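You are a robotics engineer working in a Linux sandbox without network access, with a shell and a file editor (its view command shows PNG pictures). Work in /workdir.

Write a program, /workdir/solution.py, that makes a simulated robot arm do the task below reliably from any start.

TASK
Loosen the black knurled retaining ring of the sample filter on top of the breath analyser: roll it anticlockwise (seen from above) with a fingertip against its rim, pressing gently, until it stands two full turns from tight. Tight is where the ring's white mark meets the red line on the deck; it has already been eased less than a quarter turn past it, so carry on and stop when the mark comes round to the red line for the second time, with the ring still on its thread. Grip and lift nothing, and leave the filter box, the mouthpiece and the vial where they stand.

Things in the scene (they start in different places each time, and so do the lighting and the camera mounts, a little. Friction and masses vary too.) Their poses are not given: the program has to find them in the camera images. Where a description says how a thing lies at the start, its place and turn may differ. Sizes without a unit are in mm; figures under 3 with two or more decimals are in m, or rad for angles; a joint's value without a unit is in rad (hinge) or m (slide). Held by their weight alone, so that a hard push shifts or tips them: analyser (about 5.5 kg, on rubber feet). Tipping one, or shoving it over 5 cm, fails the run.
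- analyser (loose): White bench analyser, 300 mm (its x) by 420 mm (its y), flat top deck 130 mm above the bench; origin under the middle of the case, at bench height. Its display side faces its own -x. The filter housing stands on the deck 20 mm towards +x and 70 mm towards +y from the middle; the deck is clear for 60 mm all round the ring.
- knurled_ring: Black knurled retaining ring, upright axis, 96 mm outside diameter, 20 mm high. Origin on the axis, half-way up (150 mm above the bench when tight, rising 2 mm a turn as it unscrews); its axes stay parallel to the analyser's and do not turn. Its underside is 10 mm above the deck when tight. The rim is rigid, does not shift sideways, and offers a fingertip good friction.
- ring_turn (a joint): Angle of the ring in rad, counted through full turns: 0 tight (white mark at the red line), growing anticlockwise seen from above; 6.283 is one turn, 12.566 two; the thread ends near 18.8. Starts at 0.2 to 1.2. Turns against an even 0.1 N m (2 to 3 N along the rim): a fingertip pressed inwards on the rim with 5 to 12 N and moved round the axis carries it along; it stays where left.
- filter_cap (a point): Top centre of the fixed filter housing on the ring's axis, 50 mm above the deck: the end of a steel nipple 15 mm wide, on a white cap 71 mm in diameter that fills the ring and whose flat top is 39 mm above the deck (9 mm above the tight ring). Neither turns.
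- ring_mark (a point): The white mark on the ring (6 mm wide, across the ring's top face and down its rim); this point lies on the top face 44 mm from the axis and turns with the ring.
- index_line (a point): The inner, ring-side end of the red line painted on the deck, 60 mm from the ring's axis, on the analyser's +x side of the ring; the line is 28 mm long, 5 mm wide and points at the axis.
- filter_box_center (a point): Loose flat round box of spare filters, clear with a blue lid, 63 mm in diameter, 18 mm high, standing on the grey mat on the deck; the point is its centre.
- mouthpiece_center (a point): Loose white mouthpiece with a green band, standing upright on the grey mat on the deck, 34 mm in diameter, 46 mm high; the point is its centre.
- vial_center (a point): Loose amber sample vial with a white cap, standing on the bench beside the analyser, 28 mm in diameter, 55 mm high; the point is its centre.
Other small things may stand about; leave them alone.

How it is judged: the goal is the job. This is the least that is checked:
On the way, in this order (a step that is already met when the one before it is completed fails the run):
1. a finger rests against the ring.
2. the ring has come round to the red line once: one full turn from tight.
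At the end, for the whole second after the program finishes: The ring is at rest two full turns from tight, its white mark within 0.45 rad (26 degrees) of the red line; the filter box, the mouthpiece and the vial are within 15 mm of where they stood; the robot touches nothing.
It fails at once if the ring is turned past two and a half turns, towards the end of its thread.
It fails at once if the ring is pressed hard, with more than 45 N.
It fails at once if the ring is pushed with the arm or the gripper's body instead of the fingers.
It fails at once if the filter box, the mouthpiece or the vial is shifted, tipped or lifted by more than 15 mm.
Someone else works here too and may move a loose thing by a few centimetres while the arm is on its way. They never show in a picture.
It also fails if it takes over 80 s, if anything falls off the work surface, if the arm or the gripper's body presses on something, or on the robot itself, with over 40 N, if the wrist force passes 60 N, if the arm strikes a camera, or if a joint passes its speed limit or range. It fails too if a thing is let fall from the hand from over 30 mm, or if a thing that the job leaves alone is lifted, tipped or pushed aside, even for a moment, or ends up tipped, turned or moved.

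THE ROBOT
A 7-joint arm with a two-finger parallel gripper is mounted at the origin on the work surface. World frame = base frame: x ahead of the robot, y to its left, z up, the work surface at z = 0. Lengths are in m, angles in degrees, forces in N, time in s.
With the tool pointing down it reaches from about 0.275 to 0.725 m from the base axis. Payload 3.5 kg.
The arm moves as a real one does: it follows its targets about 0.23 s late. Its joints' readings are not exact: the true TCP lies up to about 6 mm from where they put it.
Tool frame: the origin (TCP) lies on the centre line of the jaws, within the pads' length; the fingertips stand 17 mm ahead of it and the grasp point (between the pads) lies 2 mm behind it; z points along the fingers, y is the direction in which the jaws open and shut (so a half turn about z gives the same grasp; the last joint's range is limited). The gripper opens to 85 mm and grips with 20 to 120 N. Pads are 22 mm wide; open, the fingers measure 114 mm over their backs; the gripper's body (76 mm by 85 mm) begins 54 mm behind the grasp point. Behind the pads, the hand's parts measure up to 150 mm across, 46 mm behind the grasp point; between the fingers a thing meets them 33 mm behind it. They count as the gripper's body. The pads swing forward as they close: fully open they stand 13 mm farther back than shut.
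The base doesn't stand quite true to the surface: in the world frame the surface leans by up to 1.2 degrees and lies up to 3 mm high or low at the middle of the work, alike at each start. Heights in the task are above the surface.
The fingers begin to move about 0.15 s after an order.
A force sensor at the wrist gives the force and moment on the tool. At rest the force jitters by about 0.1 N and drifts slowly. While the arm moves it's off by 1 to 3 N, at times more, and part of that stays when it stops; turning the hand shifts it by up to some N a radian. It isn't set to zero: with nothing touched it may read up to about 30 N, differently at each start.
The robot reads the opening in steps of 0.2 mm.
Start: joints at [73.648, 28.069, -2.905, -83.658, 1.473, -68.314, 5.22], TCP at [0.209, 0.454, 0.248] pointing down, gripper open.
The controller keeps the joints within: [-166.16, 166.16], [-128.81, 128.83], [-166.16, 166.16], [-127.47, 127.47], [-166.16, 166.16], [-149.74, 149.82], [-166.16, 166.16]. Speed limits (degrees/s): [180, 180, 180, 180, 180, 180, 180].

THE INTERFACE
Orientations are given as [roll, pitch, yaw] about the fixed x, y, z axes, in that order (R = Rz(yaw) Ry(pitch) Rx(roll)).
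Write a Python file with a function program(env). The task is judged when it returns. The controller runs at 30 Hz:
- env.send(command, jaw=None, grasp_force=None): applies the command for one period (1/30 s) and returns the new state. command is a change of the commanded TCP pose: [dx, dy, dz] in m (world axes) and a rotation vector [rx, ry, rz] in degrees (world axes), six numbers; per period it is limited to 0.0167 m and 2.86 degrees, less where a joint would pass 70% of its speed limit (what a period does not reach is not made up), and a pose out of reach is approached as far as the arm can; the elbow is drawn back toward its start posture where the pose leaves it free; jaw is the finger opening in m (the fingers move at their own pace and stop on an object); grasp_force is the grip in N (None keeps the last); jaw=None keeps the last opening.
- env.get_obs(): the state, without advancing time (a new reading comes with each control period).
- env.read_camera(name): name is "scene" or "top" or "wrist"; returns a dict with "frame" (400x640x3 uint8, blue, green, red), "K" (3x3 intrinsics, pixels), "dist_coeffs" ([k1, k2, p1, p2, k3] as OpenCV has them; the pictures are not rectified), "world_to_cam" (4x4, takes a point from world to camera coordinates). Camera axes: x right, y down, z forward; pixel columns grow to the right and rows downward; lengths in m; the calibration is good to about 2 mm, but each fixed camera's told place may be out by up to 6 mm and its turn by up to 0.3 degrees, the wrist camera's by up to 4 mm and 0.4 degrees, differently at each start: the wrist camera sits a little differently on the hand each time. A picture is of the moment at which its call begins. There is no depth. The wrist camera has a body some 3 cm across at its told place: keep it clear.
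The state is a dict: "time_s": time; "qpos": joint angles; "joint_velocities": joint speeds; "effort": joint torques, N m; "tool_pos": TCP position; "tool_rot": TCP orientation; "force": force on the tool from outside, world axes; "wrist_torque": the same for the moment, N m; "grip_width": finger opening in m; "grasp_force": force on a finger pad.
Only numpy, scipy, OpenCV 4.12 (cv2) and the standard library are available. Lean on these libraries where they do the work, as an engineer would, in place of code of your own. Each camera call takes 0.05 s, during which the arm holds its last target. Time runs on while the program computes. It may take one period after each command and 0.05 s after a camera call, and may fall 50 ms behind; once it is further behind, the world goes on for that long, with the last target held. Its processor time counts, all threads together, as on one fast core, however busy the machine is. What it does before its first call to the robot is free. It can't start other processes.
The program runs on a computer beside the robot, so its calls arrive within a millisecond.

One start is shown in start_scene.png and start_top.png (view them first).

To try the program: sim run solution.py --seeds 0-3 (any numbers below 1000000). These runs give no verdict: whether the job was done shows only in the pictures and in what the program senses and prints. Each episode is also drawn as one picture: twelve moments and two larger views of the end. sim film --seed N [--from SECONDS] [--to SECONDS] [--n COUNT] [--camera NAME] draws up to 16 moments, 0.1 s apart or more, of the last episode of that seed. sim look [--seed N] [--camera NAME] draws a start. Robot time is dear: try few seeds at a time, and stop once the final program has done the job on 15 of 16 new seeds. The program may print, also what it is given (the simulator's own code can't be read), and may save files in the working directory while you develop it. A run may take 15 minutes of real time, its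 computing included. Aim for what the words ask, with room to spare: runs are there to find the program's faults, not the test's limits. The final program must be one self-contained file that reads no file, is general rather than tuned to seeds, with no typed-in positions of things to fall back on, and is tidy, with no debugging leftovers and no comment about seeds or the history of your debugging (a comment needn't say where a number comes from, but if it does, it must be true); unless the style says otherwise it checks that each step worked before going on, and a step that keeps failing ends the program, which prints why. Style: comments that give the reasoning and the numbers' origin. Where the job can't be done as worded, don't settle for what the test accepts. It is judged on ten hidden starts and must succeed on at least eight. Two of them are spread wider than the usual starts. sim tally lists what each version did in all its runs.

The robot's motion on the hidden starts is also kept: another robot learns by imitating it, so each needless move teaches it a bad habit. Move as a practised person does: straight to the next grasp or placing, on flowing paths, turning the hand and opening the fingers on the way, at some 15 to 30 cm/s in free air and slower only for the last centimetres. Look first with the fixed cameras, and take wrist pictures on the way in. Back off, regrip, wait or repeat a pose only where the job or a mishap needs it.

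View /workdir/start_scene.png

View /workdir/start_top.png

```bash
cd /workdir; ls -la; sim --help; sim run --help; sim look --help; sim film --help; nproc; python3 -c "import cv2,scipy;print(cv2.__version__,scipy.__version__)"
```

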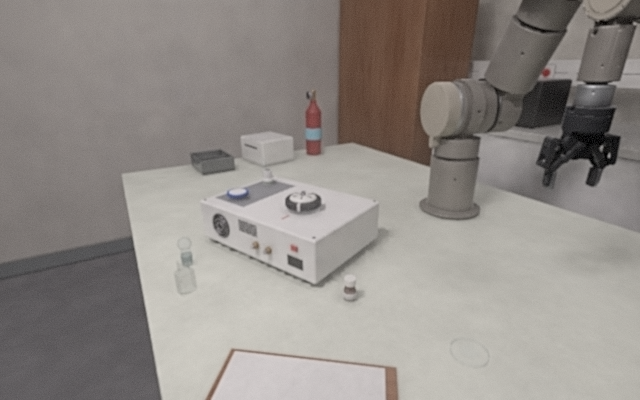

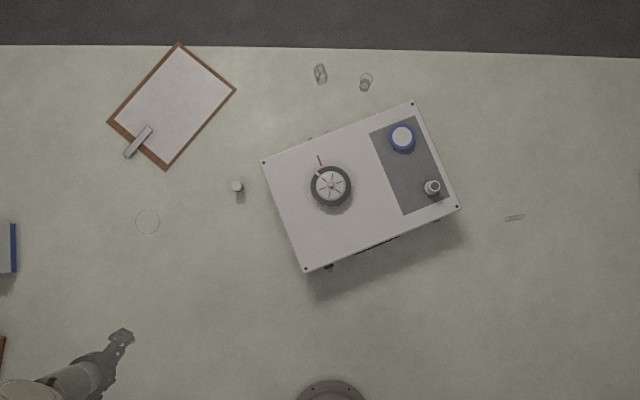

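```text
total 624
drwxr-xr-x  3 agent agent   4096 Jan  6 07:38 .
drwxr-xr-x 23 root  root    4096 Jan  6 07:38 ..
drwxr-xr-x  2 agent agent   4096 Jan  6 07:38 pics
-rw-r--r--  1 agent agent 320728 Jan  1  1970 start_scene.png
-rw-r--r--  1 agent agent 300308 Jan  1  1970 start_top.png
usage: sim [-h] {run,look,film,tally} ...

positional arguments:
  {run,look,film,tally}

options:
  -h, --help            show this help message and exit
usage: sim run [-h] [--seeds SEEDS] [--film] program

positional arguments:
  program

options:
  -h, --help     show this help message and exit
  --seeds SEEDS
  --film
usage: sim look [-h] [--seed SEED] [--camera CAMERA]

options:
  -h, --help       show this help message and exit
  --seed SEED
  --camera CAMERA
usage: sim film [-h] [--seed SEED] [--from START] [--to STOP] [--n N]
                [--camera CAMERA]

options:
  -h, --help       show this help message and exit
  --seed SEED
  --from START
  --to STOP
  --n N
  --camera CAMERA
4
4.12.0 1.16.1
```

```bash
cd /workdir; for s in 0 1 2 3 4 5; do sim look --seed $s --camera top; done; sim look --seed 0 --camera wrist; sim look --seed 0; ls pics; sim tally
```

```text
picture: /workdir/pics/look_1.png
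picture: /workdir/pics/look_2.png
picture: /workdir/pics/look_3.png
picture: /workdir/pics/look_4.png
picture: /workdir/pics/look_5.png
picture: /workdir/pics/look_6.png
picture: /workdir/pics/look_7.png
picture: /workdir/pics/look_8.png
look_1.png
look_2.png
look_3.png
look_4.png
look_5.png
look_6.png
look_7.png
look_8.png
no runs yet
```

```bash
cd /workdir; python3 -c "
import cv2,numpy as np
im=[cv2.imread(f'pics/look_{i}.png') for i in range(1,9)]
print([i.shape for i in im])
im=[cv2.resize(i,(640,400)) for i in im]
cv2.imwrite('m.png',np.vstack([np.hstack(im[i:i+2]) for i in range(0,8,2)]))"
```

View /workdir/m.png

```text
[(400, 640, 3), (400, 640, 3), (400, 640, 3), (400, 640, 3), (400, 640, 3), (400, 640, 3), (400, 640, 3), (400, 640, 3)]
```

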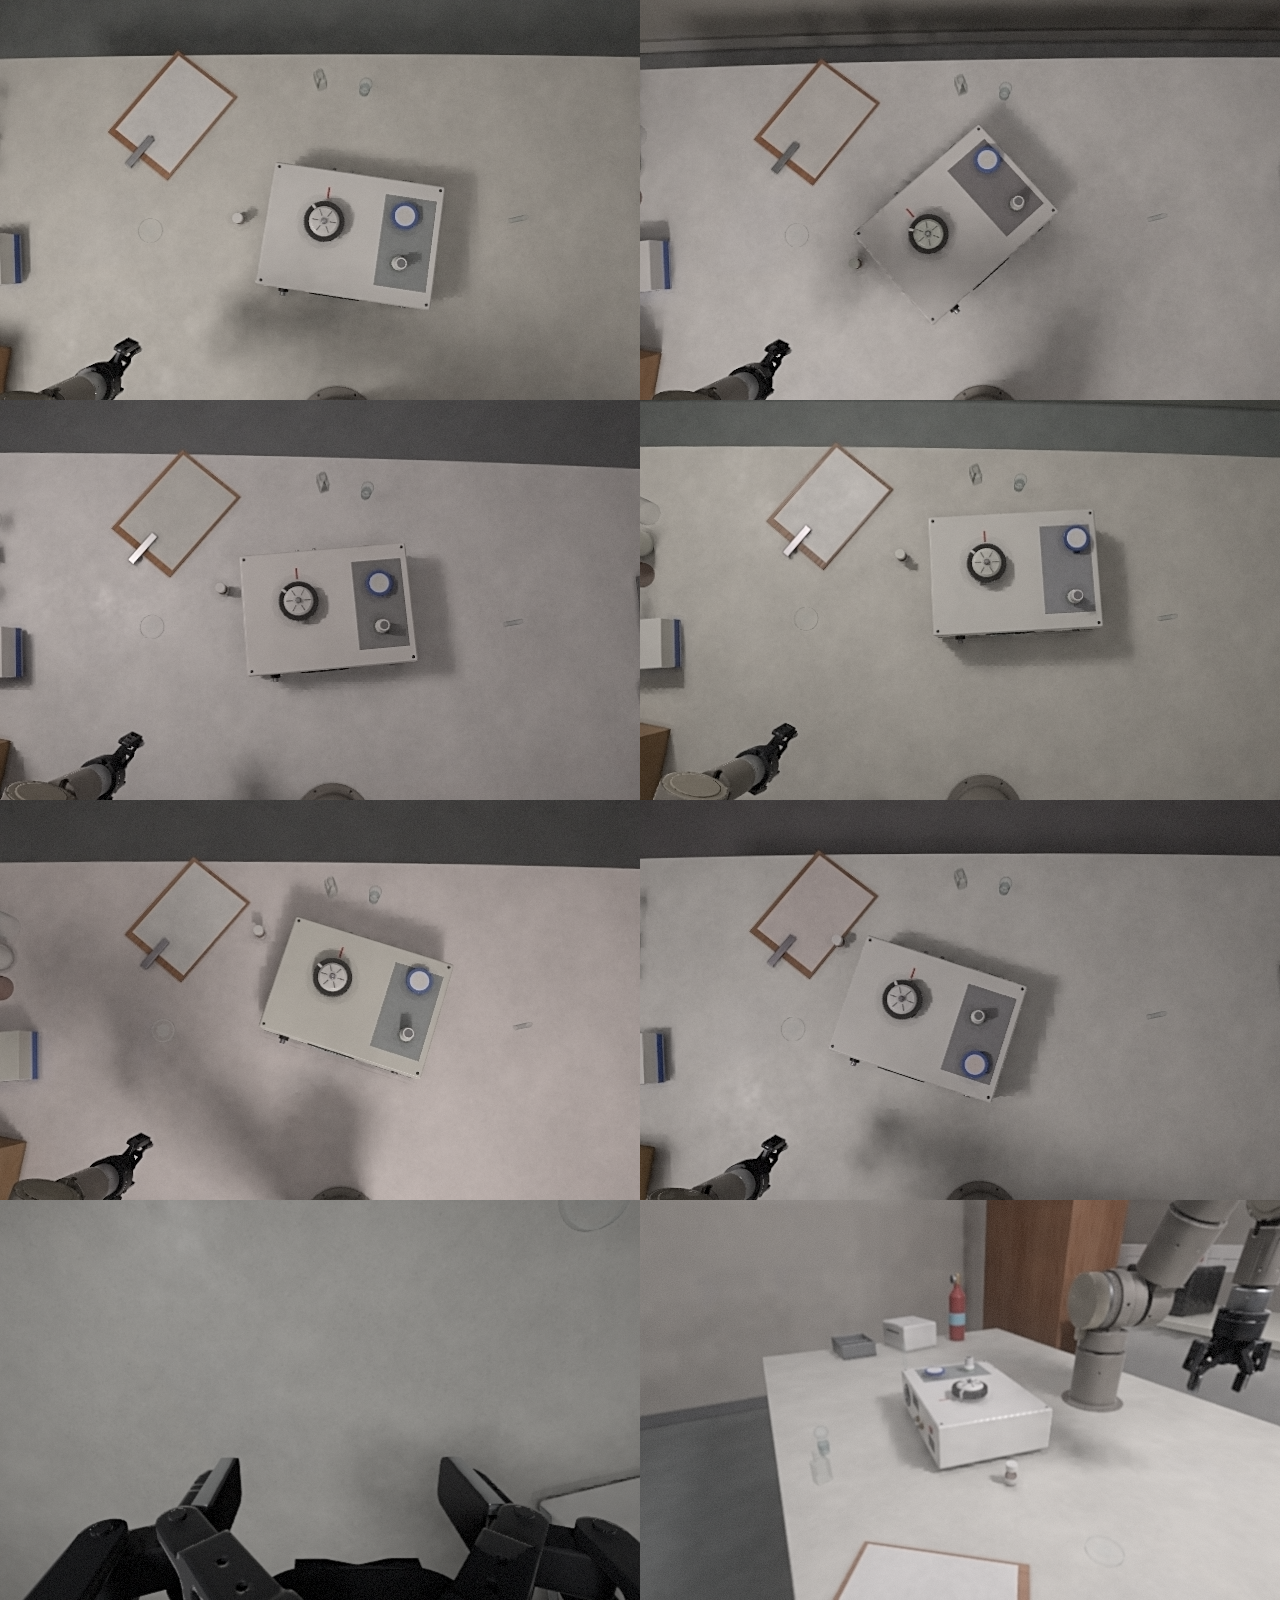

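```bash
cd /workdir; mkdir -p dev; cat > dev/dump.py <<'E'
import pickle, time, numpy as np
def program(env):
    o=env.get_obs(); d={'obs':o}
    for n in ('top','scene','wrist'): d[n]=env.read_camera(n)
    np.set_printoptions(precision=4,suppress=True)
    print(o)
    for n in ('top','scene','wrist'):
        print(n,d[n]['K'],d[n]['dist_coeffs'],np.linalg.inv(d[n]['world_to_cam']),sep='\n')
    pickle.dump(d,open('/workdir/dev/d_%d.pkl'%int(abs(o['force'][0])*1000),'wb'))
E
sim run dev/dump.py --seeds 0-1; ls dev
```

```text
seed 0: ran (1.45 s)
  peaks (forces smoothed over 0.04 s; joint_speed as a share of its limit): {'wrist_N': 0.25, 'joint_speed': 0.0}
  printed:
    {'time_s': 0.0, 'qpos': array([ 73.6588,  28.5179,  -2.7979, -84.0299,   1.5322, -68.312 ,
             5.2198]), 'joint_velocities': array([-0.1152,  0.2211,  0.0198, -0.1813,  0.1194,  0.2358,  0.0253]), 'effort': array([ -0.7983, -64.301 ,  -7.7321,  22.7523,  -2.007 ,  -0.0572,
             0.0061]), 'tool_pos': array([0.2064, 0.4513, 0.2422]), 'tool_rot': array([-179.9954,    0.8285,   65.3944]), 'force': array([  9.2684,  18.1111, -30.3551]), 'wrist_torque': array([ 0.4487, -0.5509, -0.1943]), 'grasp_force': 0.0, 'grip_width': 0.085324}
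    top
    [[470.5634   0.     325.7603]
     [  0.     470.5634 203.6139]
     [  0.       0.       1.    ]]
    [-0.0506  0.      0.      0.      0.    ]
    [[-0.0073 -0.9943  0.1068  0.448 ]
     [-1.      0.0069 -0.0044  0.0328]
     [ 0.0037 -0.1068 -0.9943  1.2604]
     [ 0.      0.      0.      1.    ]]
    scene
    [[352.9721   0.     318.3834]
     [  0.     352.9721 206.1067]
     [  0.       0.       1.    ]]
    [0.0158 0.     0.     0.     0.    ]
    [[-0.8772  0.1859 -0.4426  0.9655]
     [ 0.4797  0.3741 -0.7936  0.7781]
     [ 0.018  -0.9085 -0.4174  0.5027]
     [ 0.      0.      0.      1.    ]]
    wrist
    [[329.8764   0.     317.852 ]
     [  0.     329.8764 198.1774]
     [  0.       0.       1.    ]]
    [0.0029 0.     0.     0.     0.    ]
    [[ 0.9084 -0.4007 -0.1194  0.2293]
     [-0.4181 -0.8706 -0.2594  0.5197]
     [-0.      0.2855 -0.9584  0.3659]
     [ 0.      0.      0.      1.    ]]
seed 1: ran (1.45 s)
  peaks (forces smoothed over 0.04 s; joint_speed as a share of its limit): {'wrist_N': 0.25, 'joint_speed': 0.0}
  printed:
    {'time_s': 0.0, 'qpos': array([ 73.6589,  28.518 ,  -2.7981, -84.03  ,   1.5322, -68.3117,
             5.2196]), 'joint_velocities': array([-0.093 ,  0.2777,  0.3105, -0.0495,  0.1385,  0.1202,  0.0689]), 'effort': array([ -0.7974, -64.2944,  -7.7289,  22.7603,  -2.0011,  -0.0547,
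             0.006 ]), 'tool_pos': array([0.2064, 0.4513, 0.2422]), 'tool_rot': array([-179.9954,    0.8284,   65.3945]), 'force': array([  2.7792, -17.0539,  -7.8218]), 'wrist_torque': array([-0.1862,  0.0588, -0.2169]), 'grasp_force': 0.0, 'grip_width': 0.085324}
    top
    [[470.5634   0.     325.7603]
     [  0.     470.5634 203.6139]
     [  0.       0.       1.    ]]
    [-0.0506  0.      0.      0.      0.    ]
    [[-0.0204 -0.9932  0.115   0.4298]
     [-0.9998  0.0203 -0.002   0.043 ]
     [-0.0003 -0.115  -0.9934  1.2823]
     [ 0.      0.      0.      1.    ]]
    scene
    [[352.9721   0.     318.3834]
     [  0.     352.9721 206.1067]
     [  0.       0.       1.    ]]
    [0.0158 0.     0.     0.     0.    ]
    [[-0.8673  0.1847 -0.4623  0.9683]
     [ 0.4976  0.3508 -0.7933  0.7543]
     [ 0.0156 -0.918  -0.3962  0.4659]
     [ 0.      0.      0.      1.    ]]
    wrist
    [[329.8764   0.     317.852 ]
     [  0.     329.8764 198.1774]
     [  0.       0.       1.    ]]
    [0.0029 0.     0.     0.     0.    ]
    [[ 0.9084 -0.4007 -0.1194  0.2293]
     [-0.4181 -0.8706 -0.2594  0.5197]
     [-0.      0.2855 -0.9584  0.3659]
     [ 0.      0.      0.      1.    ]]
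2 run
d_2779.pkl
d_9268.pkl
dump.py
```

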